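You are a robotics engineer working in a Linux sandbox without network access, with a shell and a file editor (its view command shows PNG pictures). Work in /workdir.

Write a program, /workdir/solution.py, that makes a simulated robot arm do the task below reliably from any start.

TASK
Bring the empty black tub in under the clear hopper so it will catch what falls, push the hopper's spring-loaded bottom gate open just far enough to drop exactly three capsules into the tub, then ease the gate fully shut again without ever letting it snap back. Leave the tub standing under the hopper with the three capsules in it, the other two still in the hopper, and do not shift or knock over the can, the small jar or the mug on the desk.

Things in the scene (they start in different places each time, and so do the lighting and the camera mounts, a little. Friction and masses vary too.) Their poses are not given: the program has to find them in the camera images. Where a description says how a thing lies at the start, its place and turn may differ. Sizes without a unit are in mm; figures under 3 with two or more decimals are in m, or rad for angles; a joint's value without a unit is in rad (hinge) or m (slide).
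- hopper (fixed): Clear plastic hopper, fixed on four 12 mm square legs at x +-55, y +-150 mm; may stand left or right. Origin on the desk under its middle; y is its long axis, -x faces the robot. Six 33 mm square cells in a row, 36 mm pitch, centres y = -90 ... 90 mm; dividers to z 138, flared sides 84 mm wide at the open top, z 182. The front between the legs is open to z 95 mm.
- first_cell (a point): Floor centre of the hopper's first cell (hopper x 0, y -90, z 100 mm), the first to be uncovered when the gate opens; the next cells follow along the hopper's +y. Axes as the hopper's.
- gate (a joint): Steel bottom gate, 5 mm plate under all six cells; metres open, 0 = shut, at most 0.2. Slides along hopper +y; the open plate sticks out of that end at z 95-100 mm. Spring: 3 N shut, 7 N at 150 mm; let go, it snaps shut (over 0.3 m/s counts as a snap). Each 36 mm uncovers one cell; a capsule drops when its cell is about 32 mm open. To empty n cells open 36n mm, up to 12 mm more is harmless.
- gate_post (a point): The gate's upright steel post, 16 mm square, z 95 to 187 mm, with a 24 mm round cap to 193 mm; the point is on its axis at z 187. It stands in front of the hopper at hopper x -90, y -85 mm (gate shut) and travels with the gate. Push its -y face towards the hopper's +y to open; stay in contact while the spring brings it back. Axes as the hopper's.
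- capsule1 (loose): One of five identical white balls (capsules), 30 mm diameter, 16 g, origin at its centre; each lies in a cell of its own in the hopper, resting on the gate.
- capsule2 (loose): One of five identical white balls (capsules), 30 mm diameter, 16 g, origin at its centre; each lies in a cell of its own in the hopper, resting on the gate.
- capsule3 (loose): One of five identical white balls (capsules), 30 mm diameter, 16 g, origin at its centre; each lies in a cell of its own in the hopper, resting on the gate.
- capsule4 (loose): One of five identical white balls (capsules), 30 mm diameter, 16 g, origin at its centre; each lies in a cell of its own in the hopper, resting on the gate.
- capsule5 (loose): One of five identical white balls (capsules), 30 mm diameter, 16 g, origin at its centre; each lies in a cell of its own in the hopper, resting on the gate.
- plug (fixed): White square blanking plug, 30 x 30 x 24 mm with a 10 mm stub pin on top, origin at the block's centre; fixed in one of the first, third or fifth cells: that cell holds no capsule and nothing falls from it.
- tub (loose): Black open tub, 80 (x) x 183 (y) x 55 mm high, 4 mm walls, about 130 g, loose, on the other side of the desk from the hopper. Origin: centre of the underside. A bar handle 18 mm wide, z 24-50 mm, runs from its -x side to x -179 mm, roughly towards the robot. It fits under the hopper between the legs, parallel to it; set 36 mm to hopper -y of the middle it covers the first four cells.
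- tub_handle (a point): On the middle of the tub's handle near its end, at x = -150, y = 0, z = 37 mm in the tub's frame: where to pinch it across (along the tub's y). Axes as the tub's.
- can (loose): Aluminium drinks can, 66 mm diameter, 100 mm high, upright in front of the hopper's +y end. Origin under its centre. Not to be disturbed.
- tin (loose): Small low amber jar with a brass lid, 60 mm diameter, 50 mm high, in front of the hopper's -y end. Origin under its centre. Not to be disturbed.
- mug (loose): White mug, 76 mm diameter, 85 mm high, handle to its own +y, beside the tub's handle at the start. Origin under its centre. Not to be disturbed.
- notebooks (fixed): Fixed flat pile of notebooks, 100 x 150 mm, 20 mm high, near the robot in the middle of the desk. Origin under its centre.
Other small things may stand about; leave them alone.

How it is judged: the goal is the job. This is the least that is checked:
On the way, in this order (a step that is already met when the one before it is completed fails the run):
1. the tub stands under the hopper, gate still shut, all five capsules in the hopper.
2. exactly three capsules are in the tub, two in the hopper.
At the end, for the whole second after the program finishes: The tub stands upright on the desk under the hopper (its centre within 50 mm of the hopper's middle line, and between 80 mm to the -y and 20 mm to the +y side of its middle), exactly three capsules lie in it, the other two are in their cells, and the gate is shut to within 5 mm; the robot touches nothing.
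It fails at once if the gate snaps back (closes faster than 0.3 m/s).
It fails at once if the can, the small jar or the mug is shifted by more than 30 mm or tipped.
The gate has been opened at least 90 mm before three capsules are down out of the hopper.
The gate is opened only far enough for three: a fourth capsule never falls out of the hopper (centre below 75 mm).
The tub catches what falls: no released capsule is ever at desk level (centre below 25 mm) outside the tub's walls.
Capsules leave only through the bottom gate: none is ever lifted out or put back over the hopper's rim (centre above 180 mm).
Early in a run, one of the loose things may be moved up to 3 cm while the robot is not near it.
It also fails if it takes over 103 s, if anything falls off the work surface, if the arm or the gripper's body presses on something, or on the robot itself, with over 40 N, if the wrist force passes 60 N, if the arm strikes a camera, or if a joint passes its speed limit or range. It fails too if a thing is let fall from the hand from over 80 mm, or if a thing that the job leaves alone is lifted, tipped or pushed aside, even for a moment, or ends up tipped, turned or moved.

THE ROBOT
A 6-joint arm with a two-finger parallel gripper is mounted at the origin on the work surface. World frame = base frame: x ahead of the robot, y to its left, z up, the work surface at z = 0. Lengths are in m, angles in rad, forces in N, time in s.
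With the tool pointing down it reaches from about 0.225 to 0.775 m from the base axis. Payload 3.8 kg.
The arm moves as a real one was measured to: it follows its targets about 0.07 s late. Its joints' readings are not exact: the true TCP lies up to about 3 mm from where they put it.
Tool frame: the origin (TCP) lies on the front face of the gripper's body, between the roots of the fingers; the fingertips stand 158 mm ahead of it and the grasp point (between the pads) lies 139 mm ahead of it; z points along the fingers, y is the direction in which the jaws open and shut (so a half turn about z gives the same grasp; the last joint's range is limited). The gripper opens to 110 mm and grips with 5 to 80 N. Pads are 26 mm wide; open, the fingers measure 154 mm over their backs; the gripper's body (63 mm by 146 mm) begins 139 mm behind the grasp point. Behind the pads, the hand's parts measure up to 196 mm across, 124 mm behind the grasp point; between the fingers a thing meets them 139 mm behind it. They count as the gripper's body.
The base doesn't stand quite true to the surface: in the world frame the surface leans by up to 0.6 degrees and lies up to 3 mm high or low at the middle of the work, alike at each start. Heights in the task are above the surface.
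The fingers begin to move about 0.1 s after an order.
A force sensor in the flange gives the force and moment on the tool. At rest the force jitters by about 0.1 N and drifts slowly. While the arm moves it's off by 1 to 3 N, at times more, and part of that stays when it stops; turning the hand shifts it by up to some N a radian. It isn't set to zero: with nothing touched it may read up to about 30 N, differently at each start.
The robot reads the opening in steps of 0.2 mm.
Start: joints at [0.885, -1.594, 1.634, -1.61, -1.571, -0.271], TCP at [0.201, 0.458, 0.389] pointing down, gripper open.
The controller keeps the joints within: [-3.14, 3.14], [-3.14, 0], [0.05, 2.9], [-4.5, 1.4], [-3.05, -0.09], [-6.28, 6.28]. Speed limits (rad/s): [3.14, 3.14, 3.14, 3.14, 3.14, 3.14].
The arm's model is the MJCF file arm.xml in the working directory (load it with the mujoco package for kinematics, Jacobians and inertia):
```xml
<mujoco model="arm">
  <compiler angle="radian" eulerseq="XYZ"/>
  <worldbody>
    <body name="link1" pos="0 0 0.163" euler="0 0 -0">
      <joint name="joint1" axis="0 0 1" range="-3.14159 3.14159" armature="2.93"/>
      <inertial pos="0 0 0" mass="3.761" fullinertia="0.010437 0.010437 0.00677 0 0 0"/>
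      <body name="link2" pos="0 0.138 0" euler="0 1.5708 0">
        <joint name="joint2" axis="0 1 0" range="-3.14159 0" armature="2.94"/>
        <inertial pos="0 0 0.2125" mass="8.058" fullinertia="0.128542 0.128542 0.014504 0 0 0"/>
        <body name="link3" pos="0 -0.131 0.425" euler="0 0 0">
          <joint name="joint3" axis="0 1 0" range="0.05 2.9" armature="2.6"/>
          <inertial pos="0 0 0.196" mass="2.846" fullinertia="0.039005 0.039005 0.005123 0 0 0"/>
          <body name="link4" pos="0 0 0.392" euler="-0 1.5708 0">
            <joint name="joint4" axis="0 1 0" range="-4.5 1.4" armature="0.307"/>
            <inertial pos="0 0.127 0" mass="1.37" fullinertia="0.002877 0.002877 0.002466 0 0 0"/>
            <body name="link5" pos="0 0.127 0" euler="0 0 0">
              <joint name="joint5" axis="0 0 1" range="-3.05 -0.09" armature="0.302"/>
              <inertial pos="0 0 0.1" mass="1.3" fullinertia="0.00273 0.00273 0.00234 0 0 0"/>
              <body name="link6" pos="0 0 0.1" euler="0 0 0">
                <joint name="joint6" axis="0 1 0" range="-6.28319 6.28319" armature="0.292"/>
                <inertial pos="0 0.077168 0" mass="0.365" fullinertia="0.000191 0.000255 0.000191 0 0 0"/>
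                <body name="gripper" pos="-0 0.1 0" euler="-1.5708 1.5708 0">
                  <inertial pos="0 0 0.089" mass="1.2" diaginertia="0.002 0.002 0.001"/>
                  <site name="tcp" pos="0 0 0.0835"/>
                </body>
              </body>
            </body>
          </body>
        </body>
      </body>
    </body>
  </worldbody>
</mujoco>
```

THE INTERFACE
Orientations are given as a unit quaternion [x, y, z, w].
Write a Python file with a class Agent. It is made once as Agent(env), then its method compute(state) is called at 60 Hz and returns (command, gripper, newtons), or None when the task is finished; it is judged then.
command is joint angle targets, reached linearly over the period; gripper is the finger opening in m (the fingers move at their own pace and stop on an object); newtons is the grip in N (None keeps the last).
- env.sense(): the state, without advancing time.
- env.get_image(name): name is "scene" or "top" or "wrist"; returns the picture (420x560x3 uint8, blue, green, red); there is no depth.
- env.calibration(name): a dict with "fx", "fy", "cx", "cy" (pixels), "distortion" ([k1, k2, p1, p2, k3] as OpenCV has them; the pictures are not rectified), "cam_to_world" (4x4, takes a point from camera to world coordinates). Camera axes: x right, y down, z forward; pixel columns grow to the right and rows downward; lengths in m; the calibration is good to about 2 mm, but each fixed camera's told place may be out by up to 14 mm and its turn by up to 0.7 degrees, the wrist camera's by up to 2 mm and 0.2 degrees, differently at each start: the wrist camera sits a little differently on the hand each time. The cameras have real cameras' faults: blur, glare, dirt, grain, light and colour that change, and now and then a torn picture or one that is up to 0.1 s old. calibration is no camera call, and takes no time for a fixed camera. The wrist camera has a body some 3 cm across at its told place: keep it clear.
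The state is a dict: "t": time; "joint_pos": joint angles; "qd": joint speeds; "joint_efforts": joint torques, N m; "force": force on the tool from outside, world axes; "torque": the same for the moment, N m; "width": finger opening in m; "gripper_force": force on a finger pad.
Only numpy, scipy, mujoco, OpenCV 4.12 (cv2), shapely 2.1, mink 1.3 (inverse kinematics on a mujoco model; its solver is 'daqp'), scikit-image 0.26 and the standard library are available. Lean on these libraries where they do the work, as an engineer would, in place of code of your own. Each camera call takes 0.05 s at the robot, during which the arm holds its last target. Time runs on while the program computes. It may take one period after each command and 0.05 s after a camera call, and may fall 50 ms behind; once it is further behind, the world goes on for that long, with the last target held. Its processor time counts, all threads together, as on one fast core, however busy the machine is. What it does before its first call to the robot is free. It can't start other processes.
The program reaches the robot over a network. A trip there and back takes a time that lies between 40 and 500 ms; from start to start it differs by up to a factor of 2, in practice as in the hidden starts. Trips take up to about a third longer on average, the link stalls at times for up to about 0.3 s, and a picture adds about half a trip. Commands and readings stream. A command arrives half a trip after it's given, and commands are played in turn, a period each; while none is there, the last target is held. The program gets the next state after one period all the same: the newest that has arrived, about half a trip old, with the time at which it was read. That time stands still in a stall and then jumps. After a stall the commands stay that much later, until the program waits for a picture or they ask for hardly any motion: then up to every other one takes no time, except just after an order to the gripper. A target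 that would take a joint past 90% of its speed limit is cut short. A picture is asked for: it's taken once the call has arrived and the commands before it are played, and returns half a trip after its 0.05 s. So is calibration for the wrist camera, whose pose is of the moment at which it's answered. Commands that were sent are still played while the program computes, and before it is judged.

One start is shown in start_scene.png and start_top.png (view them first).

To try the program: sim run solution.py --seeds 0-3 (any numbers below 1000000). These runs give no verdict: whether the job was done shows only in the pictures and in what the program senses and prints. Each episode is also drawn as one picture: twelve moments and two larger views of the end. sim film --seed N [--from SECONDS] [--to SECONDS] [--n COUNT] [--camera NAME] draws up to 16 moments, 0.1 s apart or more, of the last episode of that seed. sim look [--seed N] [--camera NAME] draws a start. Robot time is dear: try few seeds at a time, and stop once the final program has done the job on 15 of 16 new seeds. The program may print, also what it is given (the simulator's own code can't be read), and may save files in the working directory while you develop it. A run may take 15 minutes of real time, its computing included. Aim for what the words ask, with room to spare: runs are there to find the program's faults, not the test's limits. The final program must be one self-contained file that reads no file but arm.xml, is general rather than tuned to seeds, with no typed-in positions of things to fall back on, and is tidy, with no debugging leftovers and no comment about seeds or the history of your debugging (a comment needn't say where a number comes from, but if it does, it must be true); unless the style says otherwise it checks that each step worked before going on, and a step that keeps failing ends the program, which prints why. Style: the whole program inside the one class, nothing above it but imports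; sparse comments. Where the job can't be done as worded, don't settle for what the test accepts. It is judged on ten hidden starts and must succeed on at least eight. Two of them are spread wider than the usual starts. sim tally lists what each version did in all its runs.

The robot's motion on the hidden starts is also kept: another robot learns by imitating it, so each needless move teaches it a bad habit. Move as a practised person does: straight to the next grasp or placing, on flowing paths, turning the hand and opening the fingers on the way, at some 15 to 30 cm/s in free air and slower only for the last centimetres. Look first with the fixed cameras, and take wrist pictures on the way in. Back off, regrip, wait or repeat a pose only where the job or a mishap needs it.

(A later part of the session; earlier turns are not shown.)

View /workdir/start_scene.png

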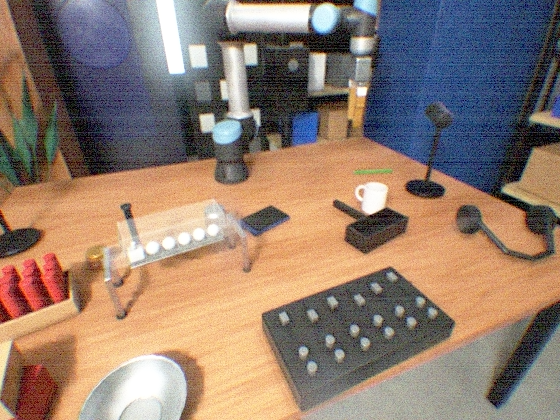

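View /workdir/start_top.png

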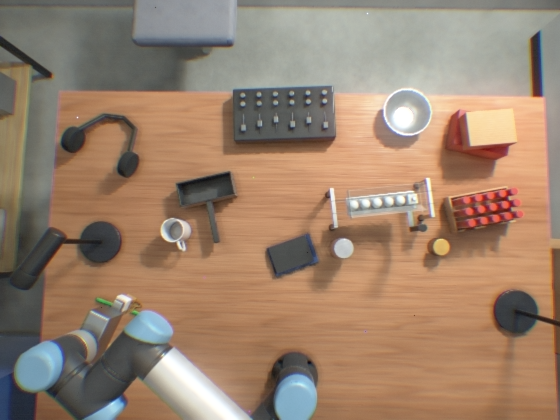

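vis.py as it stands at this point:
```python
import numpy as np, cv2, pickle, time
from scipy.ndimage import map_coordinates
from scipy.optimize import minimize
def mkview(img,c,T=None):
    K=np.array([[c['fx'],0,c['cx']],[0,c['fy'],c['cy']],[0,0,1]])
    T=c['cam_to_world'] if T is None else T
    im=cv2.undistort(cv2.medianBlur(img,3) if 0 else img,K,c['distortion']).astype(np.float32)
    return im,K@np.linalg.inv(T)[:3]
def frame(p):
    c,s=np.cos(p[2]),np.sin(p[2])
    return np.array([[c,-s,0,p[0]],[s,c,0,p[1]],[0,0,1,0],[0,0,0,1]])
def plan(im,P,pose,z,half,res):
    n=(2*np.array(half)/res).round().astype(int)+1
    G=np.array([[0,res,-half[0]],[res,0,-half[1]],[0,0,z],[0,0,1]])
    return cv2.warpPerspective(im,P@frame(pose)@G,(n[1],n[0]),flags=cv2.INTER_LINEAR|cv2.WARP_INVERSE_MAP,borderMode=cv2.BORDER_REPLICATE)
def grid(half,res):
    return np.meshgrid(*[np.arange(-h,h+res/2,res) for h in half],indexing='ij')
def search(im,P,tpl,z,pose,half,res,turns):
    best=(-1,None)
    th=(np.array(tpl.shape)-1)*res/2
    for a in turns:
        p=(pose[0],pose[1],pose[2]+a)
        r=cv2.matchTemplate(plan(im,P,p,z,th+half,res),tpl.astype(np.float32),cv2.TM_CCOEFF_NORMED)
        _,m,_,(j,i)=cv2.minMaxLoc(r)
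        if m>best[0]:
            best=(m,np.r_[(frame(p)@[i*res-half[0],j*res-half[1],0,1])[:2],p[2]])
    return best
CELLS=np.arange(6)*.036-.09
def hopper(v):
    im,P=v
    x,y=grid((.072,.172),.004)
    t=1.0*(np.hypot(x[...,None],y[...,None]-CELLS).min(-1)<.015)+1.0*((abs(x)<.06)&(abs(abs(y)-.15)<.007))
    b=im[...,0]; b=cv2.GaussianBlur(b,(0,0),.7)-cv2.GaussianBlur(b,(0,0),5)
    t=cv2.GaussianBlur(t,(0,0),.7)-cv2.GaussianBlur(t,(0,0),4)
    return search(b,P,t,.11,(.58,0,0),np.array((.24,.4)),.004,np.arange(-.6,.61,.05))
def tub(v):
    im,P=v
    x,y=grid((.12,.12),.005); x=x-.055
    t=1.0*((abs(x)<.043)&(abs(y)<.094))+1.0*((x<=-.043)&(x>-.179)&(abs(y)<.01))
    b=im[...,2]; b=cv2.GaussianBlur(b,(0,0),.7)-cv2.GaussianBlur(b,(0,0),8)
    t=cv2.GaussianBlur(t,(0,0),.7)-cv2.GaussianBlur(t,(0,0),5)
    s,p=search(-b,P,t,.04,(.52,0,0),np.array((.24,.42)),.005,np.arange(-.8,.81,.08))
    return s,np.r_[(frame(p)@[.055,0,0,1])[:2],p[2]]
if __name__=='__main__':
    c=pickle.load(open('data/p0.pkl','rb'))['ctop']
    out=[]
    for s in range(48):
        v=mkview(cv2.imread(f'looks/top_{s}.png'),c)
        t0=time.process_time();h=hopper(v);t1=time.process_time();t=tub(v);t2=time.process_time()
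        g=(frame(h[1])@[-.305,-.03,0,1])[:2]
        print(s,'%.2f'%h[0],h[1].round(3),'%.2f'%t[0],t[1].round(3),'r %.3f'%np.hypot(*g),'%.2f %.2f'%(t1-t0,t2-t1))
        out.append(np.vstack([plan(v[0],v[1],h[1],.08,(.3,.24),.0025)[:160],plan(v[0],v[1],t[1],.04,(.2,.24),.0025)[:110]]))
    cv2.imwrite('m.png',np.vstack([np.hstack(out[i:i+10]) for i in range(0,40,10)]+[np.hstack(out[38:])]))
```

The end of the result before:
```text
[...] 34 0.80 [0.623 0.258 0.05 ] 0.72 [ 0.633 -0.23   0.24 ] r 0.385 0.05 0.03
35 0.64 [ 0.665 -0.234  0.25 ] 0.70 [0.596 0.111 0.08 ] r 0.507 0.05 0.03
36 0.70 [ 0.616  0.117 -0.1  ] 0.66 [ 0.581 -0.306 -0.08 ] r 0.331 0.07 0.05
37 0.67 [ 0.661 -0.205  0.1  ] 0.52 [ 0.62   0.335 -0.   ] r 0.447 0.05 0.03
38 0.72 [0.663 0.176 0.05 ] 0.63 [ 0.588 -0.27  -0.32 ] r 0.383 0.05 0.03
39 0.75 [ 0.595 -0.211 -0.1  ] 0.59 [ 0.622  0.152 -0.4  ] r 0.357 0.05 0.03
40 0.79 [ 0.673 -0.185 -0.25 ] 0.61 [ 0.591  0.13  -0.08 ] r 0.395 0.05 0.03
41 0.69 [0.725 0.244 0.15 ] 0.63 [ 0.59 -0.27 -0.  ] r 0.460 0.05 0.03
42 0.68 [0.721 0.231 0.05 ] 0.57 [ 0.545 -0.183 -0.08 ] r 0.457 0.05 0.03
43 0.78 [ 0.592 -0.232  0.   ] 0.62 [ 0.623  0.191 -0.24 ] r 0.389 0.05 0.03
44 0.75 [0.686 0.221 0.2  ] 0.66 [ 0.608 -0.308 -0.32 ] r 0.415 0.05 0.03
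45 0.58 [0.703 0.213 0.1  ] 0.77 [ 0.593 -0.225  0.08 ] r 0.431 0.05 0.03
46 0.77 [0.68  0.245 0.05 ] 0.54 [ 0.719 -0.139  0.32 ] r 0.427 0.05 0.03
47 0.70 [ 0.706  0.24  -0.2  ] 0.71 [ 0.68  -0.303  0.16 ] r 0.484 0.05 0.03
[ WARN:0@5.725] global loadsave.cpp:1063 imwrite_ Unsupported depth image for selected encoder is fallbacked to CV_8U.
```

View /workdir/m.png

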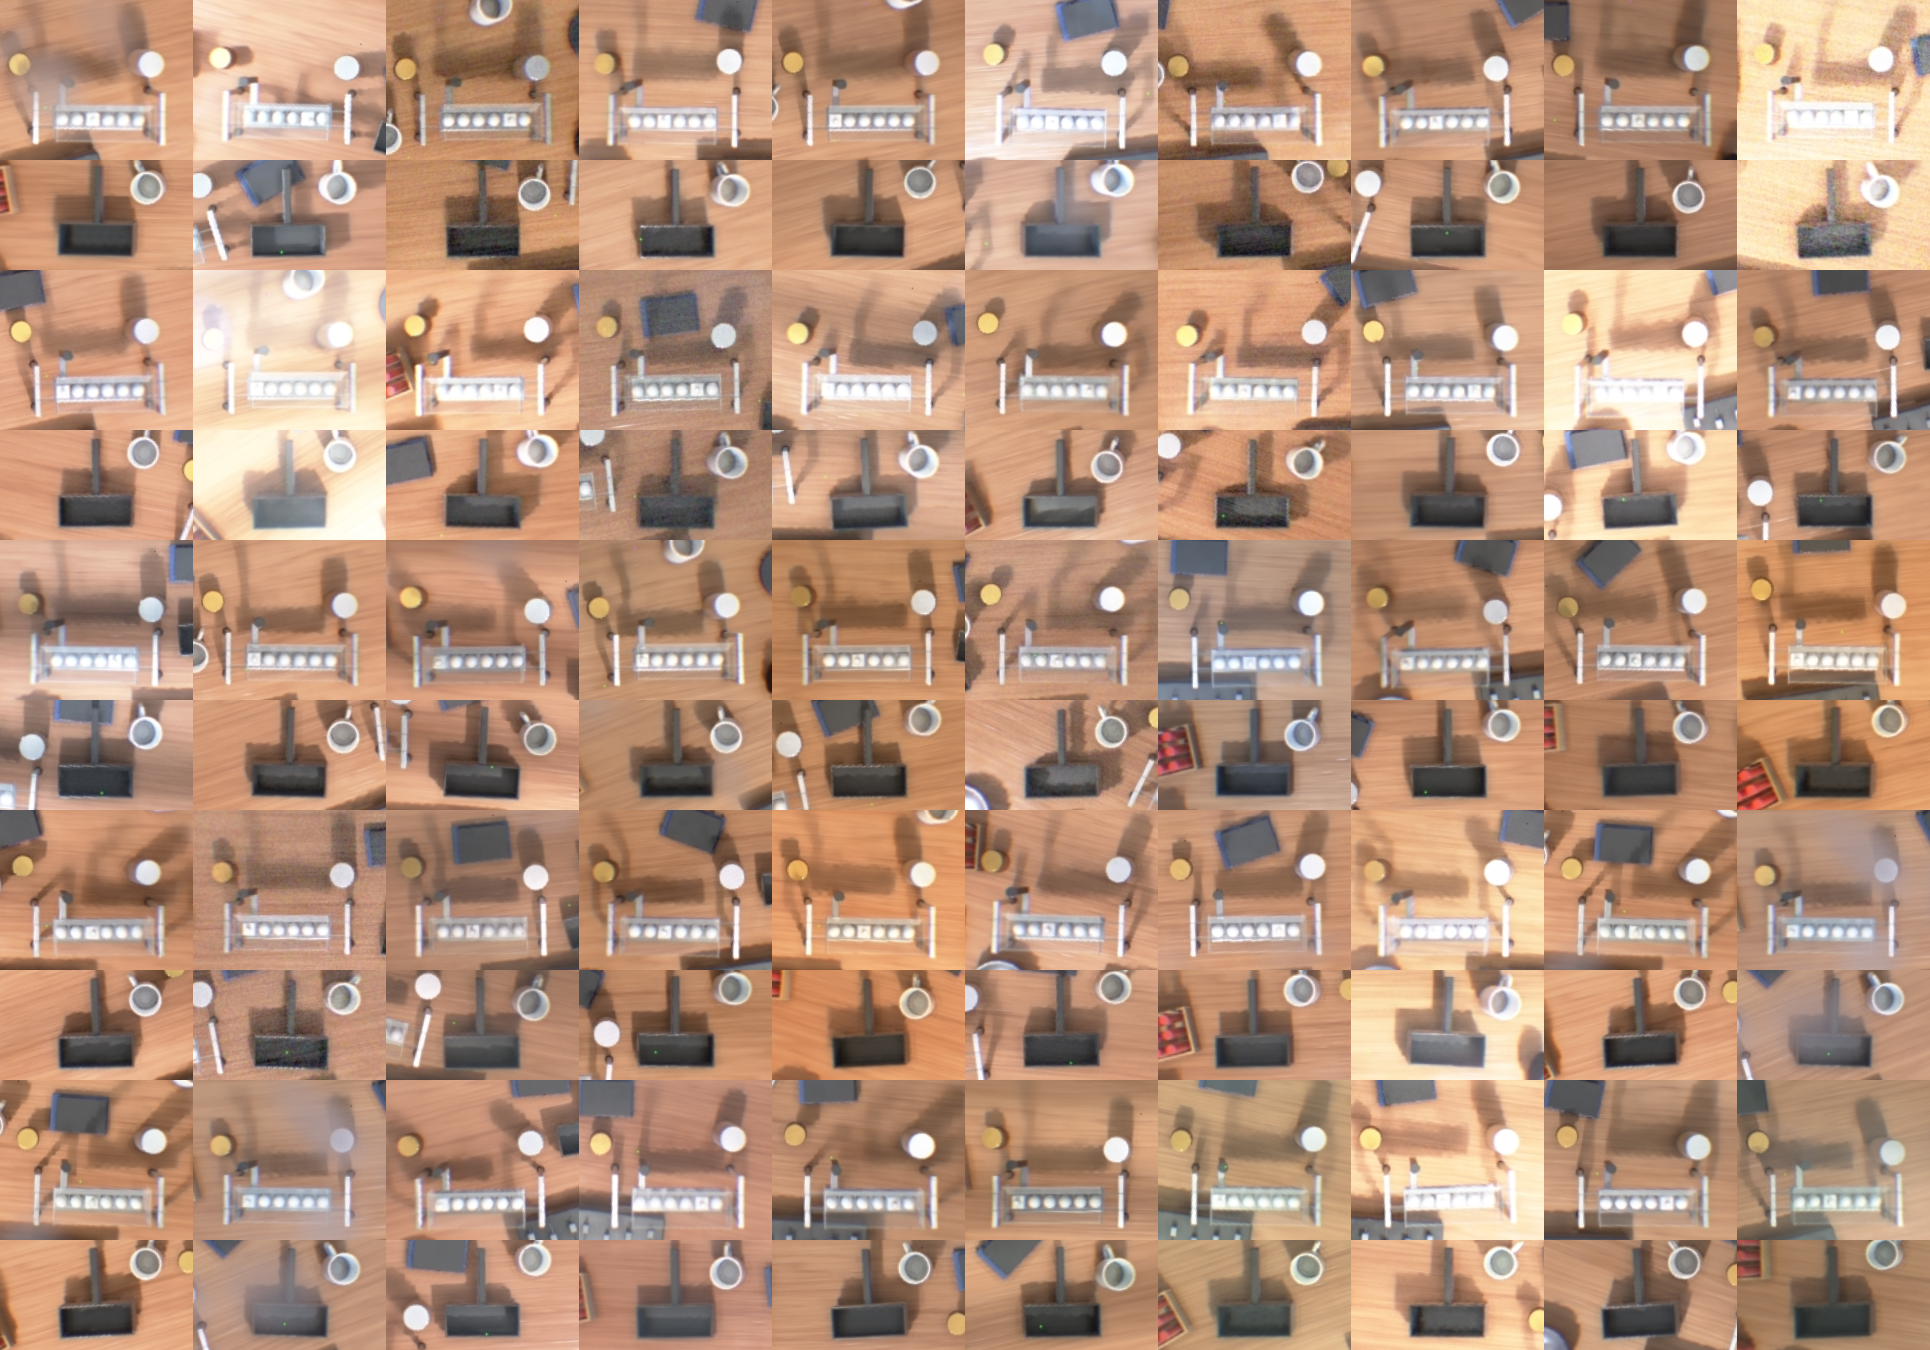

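```bash
cd /workdir; cat > vis2.py <<'E'
from vis import *
from skimage.feature import peak_local_max
def rounds(v,pose,half=(.17,.34),res=.003):
    im,P=v; found=[]
    for r,z in ((.030,.05),(.033,.1),(.038,.085),(.041,.09)):
        a=cv2.GaussianBlur(plan(im,P,pose,z,half,res),(0,0),1.)
        gy,gx=cv2.Sobel(a,-1,1,0),cv2.Sobel(a,-1,0,1)
        c,s,m=(gx*gx-gy*gy).sum(2),(2*gx*gy).sum(2),(gx*gx+gy*gy).sum(2)
        m=m+3*np.median(m)
        x,y=grid((.048,.048),res); ring=np.exp(-((np.hypot(x,y)-r)/res)**2); ring/=ring.sum(); ph=2*np.arctan2(y,x)
        sc=cv2.filter2D(c/m,-1,ring*np.cos(ph))+cv2.filter2D(s/m,-1,ring*np.sin(ph))
        for i,j in peak_local_max(sc,5,threshold_abs=.3):
            found.append((sc[i,j],*(frame(pose)@[i*res-half[0],j*res-half[1],0,1])[:2],r,z))
    keep=[]
    for f in sorted(found,reverse=True):
        if all(np.hypot(f[1]-k[1],f[2]-k[2])>.05 for k in keep): keep.append(f)
    return keep
if __name__=='__main__':
    c=pickle.load(open('data/p0.pkl','rb'))['ctop']
    out=[]
    for s in range(48):
        v=mkview(cv2.imread(f'looks/top_{s}.png'),c)
        h=hopper(v)[1]; p=np.r_[(frame(h)@[-.23,0,0,1])[:2],h[2]]
        t0=time.process_time();k=rounds(v,p);t1=time.process_time()
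        o=plan(v[0],v[1],p,.08,(.2,.36),.003).clip(0,255).astype(np.uint8)
        tx=''
        for f in k:
            l=np.linalg.inv(frame(p))@[f[1],f[2],0,1]
            cv2.circle(o,(int((l[1]+.36)/.003),int((l[0]+.2)/.003)),int(f[3]/.003),(0,255,0),1)
            cv2.putText(o,'%d'%(f[0]*100),(int((l[1]+.36)/.003)-8,int((l[0]+.2)/.003)+4),0,.4,(255,0,0))
            tx+=' | %.2f r%d %4d %4d'%(f[0],f[3]*1e3,(l[0]-.23)*1e3,l[1]*1e3)
        print(s,'%.2f'%(t1-t0),tx); out.append(o)
    cv2.imwrite('m.png',np.vstack([np.hstack(out[i:i+6]) for i in range(0,48,6)]))
E
python vis2.py; python -c "
import mujoco,numpy as np,pickle
m=mujoco.MjModel.from_xml_path('arm.xml');d=mujoco.MjData(m);p=pickle.load(open('data/p0.pkl','rb'))
d.qpos=p['s']['joint_pos'];mujoco.mj_kinematics(m,d);T=np.eye(4);T[:3,:3]=d.site_xmat[0].reshape(3,3);T[:3,3]=d.site_xpos[0];print(T.round(3));print((np.linalg.inv(T)@p['cwrist']['cam_to_world']).round(4))"
```

View /workdir/m.png

```text
0 0.13  | 0.95 r30 -139  145 | 0.76 r30 -139 -190 | 0.41 r41  -88  320 | 0.40 r41 -246 -298 | 0.33 r30 -198  106 | 0.32 r33 -246   79 | 0.32 r38 -126   16 | 0.32 r30 -174  320 | 0.31 r30 -192 -214
1 0.13  | 0.97 r30 -129  139 | 0.68 r30 -157 -184 | 0.65 r30 -160 -127 | 0.42 r38 -148 -306 | 0.40 r30 -139  200 | 0.36 r33  -81 -108 | 0.34 r41 -181 -235 | 0.33 r30  -75  212 | 0.32 r38 -100   82 | 0.31 r30 -201 -322
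2 0.13  | 0.89 r30 -129  148 | 0.89 r41 -292   31 | 0.70 r30 -127 -193 | 0.52 r30 -187 -193 | 0.44 r30 -382  166 | 0.36 r33 -138  -97 | 0.33 r41 -184  286 | 0.31 r41 -253  293 | 0.30 r33 -241  241
3 0.12  | 0.96 r30 -145  131 | 0.52 r30 -246  139 | 0.52 r30 -195 -181 | 0.46 r30 -139 -190 | 0.45 r33 -208   79 | 0.35 r30 -205 -127 | 0.35 r30 -298  176 | 0.34 r33 -151  -69 | 0.34 r30 -181  197 | 0.33 r38 -132   71 | 0.33 r30 -274   79 | 0.30 r30 -205  -52 | 0.30 r41 -181 -235
4 0.13  | 0.97 r30 -142  154 | 0.89 r38 -336  100 | 0.70 r30 -145 -190 | 0.56 r30 -201 -196 | 0.40 r38 -250  119 | 0.34 r38 -184 -307 | 0.33 r30 -100 -259 | 0.32 r33 -297  317
5 0.12  | 0.97 r30 -139  133 | 0.69 r30 -208 -148 | 0.62 r30 -160 -172 | 0.47 r30  -97  -22 | 0.46 r33 -166   22 | 0.45 r30 -238  194 | 0.41 r41 -250   40 | 0.39 r33  -81  259 | 0.37 r33  -76  196 | 0.36 r41 -268  100 | 0.33 r33 -112   71 | 0.30 r30 -148 -105 | 0.30 r30  -97 -105
6 0.14  | 0.96 r30 -139  145 | 0.92 r38 -115 -262 | 0.71 r30 -135 -187 | 0.49 r30 -238   59 | 0.39 r33 -100  322 | 0.37 r30  -99   -4 | 0.36 r38 -298 -247 | 0.33 r30 -174 -229 | 0.32 r30 -211 -273 | 0.31 r30 -192   91 | 0.31 r33 -178   11
7 0.14  | 0.97 r30 -124  118 | 0.79 r30 -133 -196 | 0.50 r41 -115  277 | 0.45 r30 -187 -211 | 0.42 r33 -241   88 | 0.40 r30 -115   34 | 0.39 r41 -325  236 | 0.38 r33 -244  241 | 0.38 r33 -184  259 | 0.37 r41 -292  181 | 0.33 r38  -91  206 | 0.31 r33 -103 -115
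8 0.13  | 0.97 r30 -154  149 | 0.72 r30 -132 -193 | 0.49 r30 -322  290 | 0.41 r30 -291  146 | 0.38 r30 -385  206 | 0.38 r33 -220  109 | 0.36 r41 -244 -276 | 0.36 r38 -253 -136 | 0.34 r30 -148  -73 | 0.33 r33 -346  239 | 0.33 r33 -157  301 | 0.33 r41 -271 -214 | 0.31 r41 -148 -277 | 0.30 r30 -102 -114
9 0.13  | 0.92 r30 -154  115 | 0.48 r30 -214 -154 | 0.43 r30 -262  179 | 0.43 r30 -160 -178 | 0.36 r38 -148  233 | 0.35 r30 -118  -31 | 0.32 r30 -208  145
10 0.13  | 0.95 r30 -145  136 | 0.74 r33 -135 -319 | 0.67 r30 -144 -190 | 0.54 r38 -373   74 | 0.45 r33 -253   83 | 0.40 r30 -190 -145 | 0.40 r38 -126  322 | 0.37 r33 -187   25 | 0.35 r41 -256 -172 | 0.34 r41 -327  311 | 0.34 r38  -79   97 | 0.31 r41 -247 -223 | 0.31 r30 -159 -250
11 0.13  | 0.88 r30 -142  137 | 0.84 r38 -286   46 | 0.43 r33 -262  113 | 0.43 r30 -127 -190 | 0.41 r30 -187 -187 | 0.37 r41 -247  287 | 0.35 r30 -376  182 | 0.35 r41 -184  293 | 0.31 r33 -385   77 | 0.31 r30 -241  -37 | 0.30 r41 -130  -69
12 0.13  | 0.97 r30 -151  130 | 0.73 r30 -157 -178 | 0.62 r30 -205 -145 | 0.44 r30 -100   -4 | 0.38 r41 -196  196 | 0.34 r38 -142  -91 | 0.33 r41 -225  289
13 0.13  | 0.97 r30 -135  121 | 0.65 r30 -154 -172 | 0.44 r33 -226  142 | 0.36 r30 -217   28 | 0.34 r30 -208   82 | 0.32 r30 -130 -111
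14 0.13  | 0.96 r30 -142  139 | 0.73 r30 -138 -187 | 0.54 r30 -181 -154 | 0.43 r33  -97  -16 | 0.31 r30 -133  229 | 0.31 r33 -256  256 | 0.30 r33 -154   25 | 0.30 r38 -202  314
15 0.13  | 0.99 r30 -138  139 | 0.83 r41 -352   97 | 0.74 r30 -169 -187 | 0.46 r30 -220  179 | 0.35 r41 -193 -301 | 0.34 r33 -138  -85 | 0.34 r33 -294  323 | 0.33 r41 -223 -235 | 0.33 r41 -151   16
16 0.13  | 0.96 r30 -142  145 | 0.70 r30 -132 -178 | 0.60 r30 -175 -148 | 0.38 r33  -85   -9 | 0.37 r41 -310  284 | 0.36 r30 -195  185 | 0.34 r30 -127 -106 | 0.31 r30 -240  221 | 0.31 r41 -145 -307 | 0.30 r30 -240  148
17 0.13  | 0.96 r30 -127  155 | 0.91 r30 -120 -304 | 0.77 r30 -145 -184 | 0.47 r30 -235  107 | 0.43 r30 -100   43 | 0.41 r38 -376  146 | 0.38 r41 -208 -322 | 0.37 r41 -276 -124 | 0.37 r30 -181  115 | 0.36 r33 -229 -256 | 0.36 r41 -262 -175 | 0.34 r30 -172 -261 | 0.33 r33  -88  319 | 0.33 r30 -186 -145 | 0.32 r41 -172  -72 | 0.32 r30 -193 -205 | 0.32 r30 -162   56
18 0.14  | 0.95 r30 -136  137 | 0.58 r30 -217 -163 | 0.44 r38 -211  311 | 0.42 r30 -124  -54 | 0.42 r30 -157 -184 | 0.40 r38 -214  227 | 0.39 r41 -145  301 | 0.39 r41 -304  259 | 0.33 r33 -205  154 | 0.32 r30 -103 -106 | 0.31 r38 -196  -97 | 0.31 r33  -76 -322
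19 0.13  | 0.97 r30 -126  137 | 0.58 r30 -126 -175 | 0.50 r33 -109   56 | 0.49 r30 -178 -193 | 0.43 r33 -157  247 | 0.39 r33 -214  259 | 0.38 r33 -103 -108 | 0.38 r33 -195  125 | 0.36 r41 -286   46 | 0.31 r38 -274  -13 | 0.31 r33 -189 -121 | 0.31 r38 -178   59 | 0.31 r33  -97  188 | 0.30 r30 -100  254
20 0.13  | 0.95 r30 -123  134 | 0.47 r30 -192 -175 | 0.45 r38 -120  241 | 0.43 r41 -241  230 | 0.39 r30 -139 -181 | 0.35 r38 -240  145 | 0.33 r30  -76 -307 | 0.33 r30 -253  299
21 0.15  | 0.97 r30 -135  148 | 0.78 r33 -373  118 | 0.66 r30 -148 -193 | 0.50 r38 -220  109 | 0.40 r33  -97 -321 | 0.38 r33  -76 -259 | 0.38 r30 -163   55 | 0.37 r41 -187 -283 | 0.34 r30  -76  125 | 0.34 r30  -75  182 | 0.32 r30 -208 -151 | 0.32 r30  -76 -103 | 0.30 r38 -103   46
22 0.17  | 0.95 r30 -120  134 | 0.86 r30 -156 -190 | 0.43 r30 -201 -220 | 0.43 r30  -97   -1 | 0.40 r30 -103  197 | 0.40 r38 -117 -292 | 0.34 r33 -177   97 | 0.31 r41 -211 -271 | 0.30 r38 -154  247
23 0.15  | 0.97 r30 -138  140 | 0.89 r38 -300   29 | 0.69 r30 -130 -190 | 0.53 r33 -217   80 | 0.41 r33 -187  293 | 0.40 r33 -358  -21 | 0.39 r30 -265  320 | 0.37 r33 -382  140 | 0.36 r30 -193 -159 | 0.35 r30 -250  257 | 0.35 r30  -94 -292 | 0.34 r30  -76  110 | 0.34 r38 -198  157 | 0.34 r33 -100 -135 | 0.33 r33 -157   22 | 0.32 r30 -151  -78 | 0.31 r33  -79 -235
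24 0.13  | 0.97 r30 -144  137 | 0.54 r30 -211 -181 | 0.54 r33 -114   68 | 0.53 r33 -243  131 | 0.50 r30 -102  188 | 0.41 r33 -150 -160 | 0.40 r41 -195  271 | 0.37 r41 -111  262 | 0.35 r30 -219  188 | 0.33 r30 -117 -100
25 0.12  | 0.98 r30 -151  134 | 0.87 r38 -343  200 | 0.79 r33  -88 -259 | 0.68 r30 -163 -178 | 0.62 r30 -211 -145 | 0.35 r41 -226 -283 | 0.35 r33 -232 -202 | 0.31 r30 -142 -274 | 0.31 r33 -247  179
26 0.12  | 0.98 r30 -138  149 | 0.62 r30 -148 -184 | 0.50 r33 -385  163 | 0.48 r33 -241  155 | 0.38 r41 -256 -103 | 0.35 r41 -262 -163 | 0.35 r41 -181 -112 | 0.31 r41  -97  -51
27 0.16  | 0.95 r30 -114  118 | 0.70 r30 -151 -183 | 0.44 r41 -166  307 | 0.42 r41 -235  289 | 0.38 r38  -82 -184 | 0.37 r41 -232  209 | 0.37 r41 -280  133 | 0.36 r33 -136   16 | 0.35 r30 -175  100 | 0.34 r30 -298  304 | 0.33 r30 -148 -268 | 0.31 r33 -103 -112 | 0.31 r41 -277   61 | 0.31 r30 -205 -208
28 0.12  | 0.97 r30 -148  142 | 0.69 r33 -376  164 | 0.59 r30 -129 -184 | 0.44 r30 -180 -211 | 0.40 r38 -127    4 | 0.38 r33 -255   71 | 0.38 r41 -282  -49 | 0.38 r30  -82 -118 | 0.33 r41 -244  -91 | 0.33 r38 -229   13 | 0.32 r33  -76 -199 | 0.30 r30 -201  101
29 0.15  | 0.96 r30 -132  157 | 0.76 r33 -210 -322 | 0.65 r30 -229 -193 | 0.63 r30 -175 -178 | 0.50 r30 -262  134 | 0.46 r30 -123   55 | 0.39 r41 -316    1 | 0.35 r41 -312  -52 | 0.35 r38 -135 -118 | 0.32 r33 -189 -238 | 0.31 r33 -199  121 | 0.31 r38  -76  109 | 0.30 r41 -214  -58
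30 0.16  | 0.97 r30 -142  137 | 0.93 r30 -108 -280 | 0.90 r38 -349  185 | 0.60 r30 -160 -184 | 0.39 r30 -154   37 | 0.38 r30 -198 -151 | 0.37 r33 -201  154 | 0.33 r33  -99   -7 | 0.32 r30 -232  212 | 0.31 r41 -285 -181
31 0.16  | 0.97 r30 -136  131 | 0.53 r30 -145 -178 | 0.46 r30 -198 -175 | 0.40 r30 -244  134 | 0.36 r41 -112  290 | 0.35 r38  -91  197 | 0.34 r30 -249  302 | 0.33 r41 -205  241
32 0.13  | 0.98 r30 -129  134 | 0.59 r30 -157 -178 | 0.51 r33 -220  115 | 0.47 r30  -96   62 | 0.44 r30 -132  308 | 0.38 r38 -205  293 | 0.36 r41 -220   31 | 0.36 r41 -123  212 | 0.36 r33  -75  154 | 0.34 r41 -214  -28 | 0.32 r41 -202  191 | 0.31 r33 -105  -46
33 0.16  | 0.98 r30 -129  142 | 0.76 r30 -142 -187 | 0.45 r30 -217  253 | 0.44 r30 -190 -201 | 0.43 r33 -100   43 | 0.39 r41 -109  244 | 0.37 r30 -157   68 | 0.37 r30  -93 -130 | 0.36 r33 -208  118 | 0.35 r41 -268    5 | 0.34 r30 -163  271 | 0.33 r30 -271   94 | 0.30 r30 -262  157
34 0.14  | 0.97 r30 -135  145 | 0.86 r38 -316  182 | 0.60 r30 -148 -175 | 0.57 r30 -201 -196 | 0.49 r30 -256   97 | 0.45 r38 -123   28 | 0.44 r30 -382  305 | 0.41 r33 -195   94 | 0.37 r33 -310 -304 | 0.33 r38 -201   28 | 0.30 r33  -84 -184
35 0.13  | 0.96 r30 -151  137 | 0.64 r33 -175 -153 | 0.47 r33 -232 -292 | 0.45 r30 -226 -165 | 0.41 r30 -114  -39 | 0.38 r30 -265  196 | 0.37 r30 -253  256 | 0.33 r33 -205 -232 | 0.31 r30 -268  325 | 0.31 r33  -81 -105 | 0.30 r33 -207  176
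36 0.14  | 0.97 r30 -157  151 | 0.85 r33 -148 -291 | 0.82 r41 -349  296 | 0.61 r30 -148 -184 | 0.45 r30 -199 -184 | 0.45 r41 -223 -295 | 0.42 r38 -274   82 | 0.41 r33 -265  148 | 0.38 r41 -118   76 | 0.37 r30 -202 -235 | 0.36 r38 -187 -121 | 0.35 r41 -229   16 | 0.33 r38 -226  -55
37 0.13  | 0.93 r30 -142  121 | 0.57 r30 -148 -190 | 0.51 r30 -106   16 | 0.42 r41 -247  238 | 0.42 r30 -190 -223 | 0.41 r30 -259   67 | 0.36 r41 -262  175 | 0.36 r33 -171 -292 | 0.33 r30 -313  103 | 0.33 r33  -82  136 | 0.33 r41 -238 -313 | 0.31 r33  -84 -187
38 0.13  | 0.95 r30 -145  149 | 0.92 r30 -187 -271 | 0.87 r41 -330  250 | 0.59 r30 -154 -178 | 0.46 r38 -280 -202 | 0.45 r30 -199 -142 | 0.39 r30 -184    8 | 0.39 r30 -139 -118 | 0.34 r30 -259 -142 | 0.34 r38 -244  209 | 0.33 r38 -214   76 | 0.32 r41 -211  -64 | 0.31 r30 -202  178 | 0.30 r30 -229 -223
39 0.13  | 0.93 r30 -148  128 | 0.72 r30 -136 -181 | 0.45 r38  -76 -285 | 0.40 r30 -238  124 | 0.40 r41 -265  268 | 0.37 r33 -220  193 | 0.34 r33  -88   64 | 0.34 r33 -177 -106 | 0.33 r30 -135 -240 | 0.31 r30  -81  121 | 0.30 r33 -319  316
40 0.15  | 0.97 r30 -139  122 | 0.81 r30 -130 -193 | 0.45 r30 -220   44 | 0.37 r33  -82   -4 | 0.37 r41 -301  107 | 0.37 r30 -133  227 | 0.37 r33 -292  296 | 0.34 r41 -307  179 | 0.32 r30 -229  305 | 0.30 r30 -175 -226
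41 0.15  | 0.98 r30 -148  152 | 0.81 r30 -133 -187 | 0.58 r41 -385  250 | 0.50 r30 -244  157 | 0.37 r41 -168 -124 | 0.36 r38 -111   79 | 0.34 r30 -283 -127 | 0.33 r41 -280 -211 | 0.30 r30 -253  -69
42 0.15  | 0.98 r33 -138  128 | 0.93 r30 -309 -271 | 0.65 r30 -159 -187 | 0.53 r41 -385  209 | 0.43 r30 -208 -151 | 0.39 r41 -244 -214 | 0.37 r41 -289  -57 | 0.34 r41 -373 -232 | 0.33 r30 -214  -91 | 0.31 r30 -255  223
43 0.13  | 0.98 r30 -123  134 | 0.54 r30 -151 -175 | 0.48 r30 -229  148 | 0.44 r30 -100   74 | 0.42 r30 -109 -304 | 0.42 r30 -205 -178 | 0.38 r38 -100 -190 | 0.38 r30 -193 -124 | 0.36 r30 -166   79 | 0.35 r33 -169  215 | 0.32 r30 -126 -115 | 0.31 r30 -187 -232 | 0.31 r41 -160  314
44 0.13  | 0.97 r30 -148  155 | 0.82 r33 -361  262 | 0.79 r33 -240 -316 | 0.51 r30 -141 -193 | 0.50 r41 -313 -295 | 0.45 r30 -198 -175 | 0.35 r30 -273  173 | 0.35 r41 -307  -31 | 0.34 r30 -129  -49 | 0.34 r41 -318  -91 | 0.33 r38 -240 -109 | 0.33 r30  -78  185 | 0.32 r30 -192 -229 | 0.32 r33 -223  145
45 0.13  | 0.93 r30 -294 -286 | 0.87 r30 -142  155 | 0.67 r30 -147 -193 | 0.51 r30 -211 -223 | 0.50 r38 -373  215 | 0.44 r33 -279   83 | 0.42 r38 -153   13 | 0.40 r30 -198  119 | 0.38 r41 -291  -69 | 0.35 r33  -87 -130 | 0.34 r41 -282 -139 | 0.32 r41 -180 -279 | 0.32 r30  -87 -202 | 0.32 r33 -303 -214
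46 0.13  | 0.95 r30 -129  152 | 0.81 r33 -355  182 | 0.79 r33 -163 -313 | 0.64 r30 -156 -187 | 0.40 r33 -198 -235 | 0.39 r38 -271 -298 | 0.36 r30 -142  -51 | 0.34 r33  -76  -91 | 0.33 r41 -267 -193 | 0.32 r33 -256  152 | 0.31 r41 -255 -136
47 0.13  | 0.97 r30 -114  157 | 0.70 r30 -142 -184 | 0.52 r30 -225   91 | 0.43 r38 -111    7 | 0.41 r30 -169  299 | 0.37 r41 -160 -271 | 0.36 r33 -172   94 | 0.35 r30 -192 -160 | 0.35 r41 -256 -271 | 0.35 r41 -262 -207 | 0.32 r30 -186 -214 | 0.32 r33 -100  311
[[-0.403 -0.915 -0.     0.201]
 [-0.915  0.403  0.     0.458]
 [ 0.     0.    -1.     0.389]
 [ 0.     0.     0.     1.   ]]
[[-4.000e-04  9.690e-01  2.472e-01 -8.160e-02]
 [-1.000e+00 -4.000e-04  3.000e-04  1.540e-02]
 [ 4.000e-04 -2.472e-01  9.690e-01 -6.420e-02]
 [ 0.000e+00  0.000e+00  0.000e+00  1.000e+00]]
```

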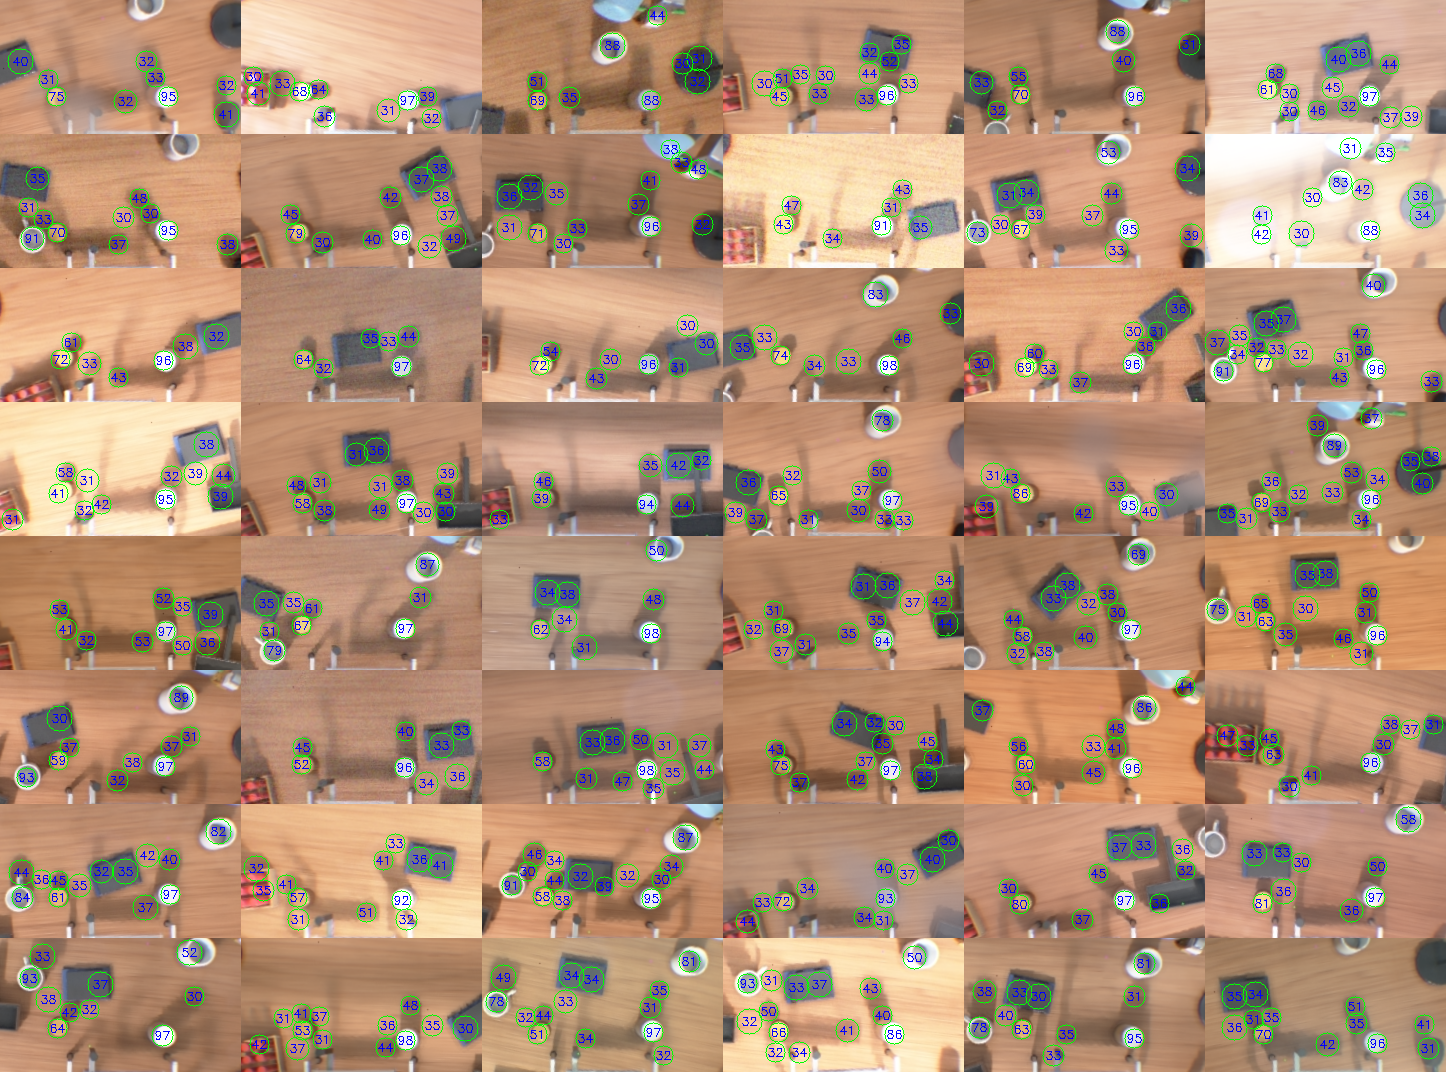

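```bash
cd /workdir; cat > vis2.py <<'E'
from vis import *
from skimage.feature import peak_local_max
def discs(v,pose,half,r,z,ch,res=.003):
    im,P=v
    a=cv2.GaussianBlur(plan(im[...,ch],P,pose,z,half,res),(0,0),1.)
    gy,gx=cv2.Sobel(a,-1,1,0),cv2.Sobel(a,-1,0,1)
    m=np.hypot(gx,gy); m+=2*np.median(m)+1
    x,y=grid((.048,.048),res); ring=np.exp(-((np.hypot(x,y)-r)/res)**2); ring/=ring.sum(); ph=np.arctan2(y,x)
    sc=-cv2.filter2D(gx/m,-1,ring*np.cos(ph))-cv2.filter2D(gy/m,-1,ring*np.sin(ph))
    return [(sc[i,j],*(frame(pose)@[i*res-half[0],j*res-half[1],0,1])[:2],r,z) for i,j in peak_local_max(sc,10,threshold_abs=.25,exclude_border=False)]
if __name__=='__main__':
    c=pickle.load(open('data/p0.pkl','rb'))['ctop']
    for s in range(48):
        v=mkview(cv2.imread(f'looks/top_{s}.png'),c)
        h=hopper(v)[1]; at=lambda x,y:np.r_[(frame(h)@[x,y,0,1])[:2],h[2]]
        tx=''
        for nm,p,half,r,z,ch in (('jar',at(-.15,-.18),(.06,.06),.029,.05,1),('can',at(-.14,.14),(.06,.06),.033,.1,0),('cup',at(-.3,0),(.15,.24),.04,.09,0)):
          tx+='  '+nm
          for f in discs(v,p,half,r,z,ch)[:3]:
            l=np.linalg.inv(frame(h))@[f[1],f[2],0,1]
            tx+=' | %.2f %4d %4d'%(f[0],l[0]*1e3,l[1]*1e3)
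        print(s,tx)
E
python vis2.py
```

```text
0   jar | 0.70 -137 -189  can | 0.84 -139  128  cup | 0.31 -398   53 | 0.26 -179   27 | 0.26 -218   15
1   jar | 0.65 -155 -185 | 0.27 -110 -131  can | 0.82 -131  143  cup | 0.36 -149 -180 | 0.34 -261 -239 | 0.28 -215 -129
2   jar | 0.61 -128 -186 | 0.28 -179 -140  can | 0.78 -130  128  cup | 0.50 -419   69 | 0.48 -404   15 | 0.34 -285   24
3   jar | 0.55 -138 -186  can | 0.80 -149  134  cup | 0.33 -215  -32 | 0.33 -203  207 | 0.31 -222 -126
4   jar | 0.53 -146 -186 | 0.28 -104 -128  can | 0.82 -142  137  cup | 0.47 -326   99 | 0.47 -438  147 | 0.28 -267   66
5   jar | 0.62 -162 -177  can | 0.82 -146  131  cup | 0.31 -299  174 | 0.29 -183  -74 | 0.26 -183   30
6   jar | 0.59 -131 -188  can | 0.81 -143  128  cup | 0.42 -401  186 | 0.34 -179   14 | 0.29 -150  122
7   jar | 0.72 -131 -194  can | 0.85 -133  121  cup | 0.31 -161   48 | 0.29 -380  131 | 0.26 -206  174
8   jar | 0.62 -134 -185  can | 0.84 -157  131  cup | 0.60 -401  213 | 0.39 -149  132 | 0.31 -209   39
9   jar | 0.46 -167 -183 | 0.27 -108 -161  can | 0.71 -151  121  cup | 0.34 -156 -183 | 0.34 -221 -195 | 0.29 -273  113
10   jar | 0.59 -143 -183 | 0.25 -197 -150  can | 0.85 -149  119  cup | 0.46 -383   90 | 0.36 -437  105 | 0.32 -149  113
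11   jar | 0.48 -129 -182  can | 0.76 -137  119 | 0.29 -181  179  cup | 0.46 -275   39 | 0.35 -201  177 | 0.34 -389   77
12   jar | 0.65 -158 -179  can | 0.82 -154  136  cup | 0.37 -150  137 | 0.35 -161  227 | 0.33 -222  -69
13   jar | 0.63 -158 -176  can | 0.83 -137  119  cup | 0.36 -215   75 | 0.35 -198 -104 | 0.32 -257   87
14   jar | 0.73 -141 -185 | 0.27  -96 -134  can | 0.80 -146  139  cup | 0.30 -258  137 | 0.28 -150  227
15   jar | 0.63 -167 -180  can | 0.87 -140  125  cup | 0.56 -359  114 | 0.32 -312   69 | 0.32 -224   78
16   jar | 0.72 -134 -180  can | 0.80 -145  152  cup | 0.33 -251  156
17   jar | 0.70 -144 -182 | 0.26 -201 -152  can | 0.85 -134  136  cup | 0.46 -387  165 | 0.34 -437  189 | 0.32 -401   53
18   jar | 0.57 -162 -180  can | 0.72 -146  137  cup | 0.41 -207  -95 | 0.32 -212   84 | 0.32 -380  201
19   jar | 0.58 -129 -182 | 0.28 -176 -135  can | 0.82 -137  134  cup | 0.37 -255  -68 | 0.35 -200  192 | 0.27 -297  -72
20   jar | 0.49 -138 -180  can | 0.79 -128  137  cup | 0.34 -176  210 | 0.34 -240   72 | 0.33 -201   75
21   jar | 0.56 -147 -188 | 0.26 -110 -135 | 0.25 -204 -152  can | 0.85 -136  131  cup | 0.35 -372  120 | 0.34 -216 -164 | 0.29 -318   78
22   jar | 0.76 -155 -189  can | 0.86 -124  140  cup | 0.39 -221 -131 | 0.30 -173  -90 | 0.30 -170   18
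23   jar | 0.58 -132 -185 | 0.32 -191 -158  can | 0.87 -136  119  cup | 0.52 -290   24 | 0.49 -411   54 | 0.40 -426  207
24   jar | 0.45 -158 -176  can | 0.80 -146  137  cup | 0.33 -191  207 | 0.33 -230  195 | 0.30 -206 -231
25   jar | 0.65 -161 -176  can | 0.85 -155  119  cup | 0.52 -335  192 | 0.36 -149  120 | 0.35 -293  138
26   jar | 0.53 -147 -188 | 0.30 -186 -132  can | 0.84 -146  134  cup | 0.49 -396  192 | 0.46 -437  228 | 0.35 -177 -117
27   jar | 0.65 -149 -183  can | 0.81 -125  119 | 0.29 -190  169  cup | 0.30 -170   45 | 0.30 -177  185 | 0.28 -225   21
28   jar | 0.39 -132 -179  can | 0.86 -149  127  cup | 0.52 -378  165 | 0.34 -207   15 | 0.34 -372   57
29   jar | 0.54 -174 -183 | 0.29 -126 -132  can | 0.82 -140  145  cup | 0.52 -413  224 | 0.33 -200   56 | 0.32 -209  -60
30   jar | 0.68 -158 -183  can | 0.86 -146  122  cup | 0.41 -333  141 | 0.38 -342  174 | 0.37 -327  225
31   jar | 0.56 -143 -176  can | 0.78 -140  131  cup | 0.32 -206  195 | 0.30 -197   69 | 0.28 -248 -128
32   jar | 0.57 -156 -185 | 0.36 -204 -137 | 0.29 -117 -131  can | 0.87 -137  131  cup | 0.29 -303   90 | 0.25 -312  -11
33   jar | 0.68 -141 -186  can | 0.83 -137  140  cup | 0.30 -149  162 | 0.26 -156  -75
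34   jar | 0.54 -147 -174  can | 0.85 -143  128  cup | 0.43 -308  176 | 0.36 -423  204 | 0.33 -339   69
35   jar | 0.55 -173 -185  can | 0.85 -151  146  cup | 0.35 -150  147 | 0.31 -297 -137 | 0.29 -216  -77
36   jar | 0.60 -150 -188  can | 0.84 -161  139  cup | 0.49 -155  141 | 0.37 -215 -117 | 0.32 -260   87
37   jar | 0.54 -147 -192  can | 0.80 -145  127  cup | 0.37 -287  119 | 0.30 -182  -96 | 0.26 -348  239
38   jar | 0.50 -149 -174 | 0.26 -209 -192  can | 0.83 -149  137  cup | 0.58 -321  225 | 0.39 -212   72 | 0.34 -269 -129
39   jar | 0.66 -135 -180  can | 0.72 -152  134  cup | 0.34 -260  191
40   jar | 0.70 -131 -195 | 0.27  -98 -132  can | 0.80 -146  122  cup | 0.38 -224  144 | 0.35 -149  129 | 0.33 -251  219
41   jar | 0.73 -135 -186  can | 0.85 -157  136  cup | 0.46 -377  213 | 0.39 -149  137 | 0.36 -176 -123
42   jar | 0.61 -159 -183  can | 0.88 -140  125  cup | 0.49 -377  206 | 0.31 -383 -129 | 0.29 -167 -111
43   jar | 0.55 -156 -183  can | 0.86 -128  140  cup | 0.39 -195   84 | 0.33 -173  216 | 0.31 -194  -23
44   jar | 0.46 -141 -186  can | 0.82 -155  143  cup | 0.42 -353  240 | 0.39 -150  141 | 0.35 -204   66
45   jar | 0.57 -149 -192  can | 0.73 -149  139  cup | 0.36 -374  213 | 0.32 -209 -104 | 0.30 -215   36
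46   jar | 0.56 -156 -183 | 0.33 -198 -132  can | 0.81 -137  137  cup | 0.38 -354  183 | 0.36 -320  126 | 0.31 -435  105
47   jar | 0.64 -140 -185  can | 0.84 -122  139  cup | 0.31 -416   68 | 0.30 -212  149 | 0.29 -176 -101
```

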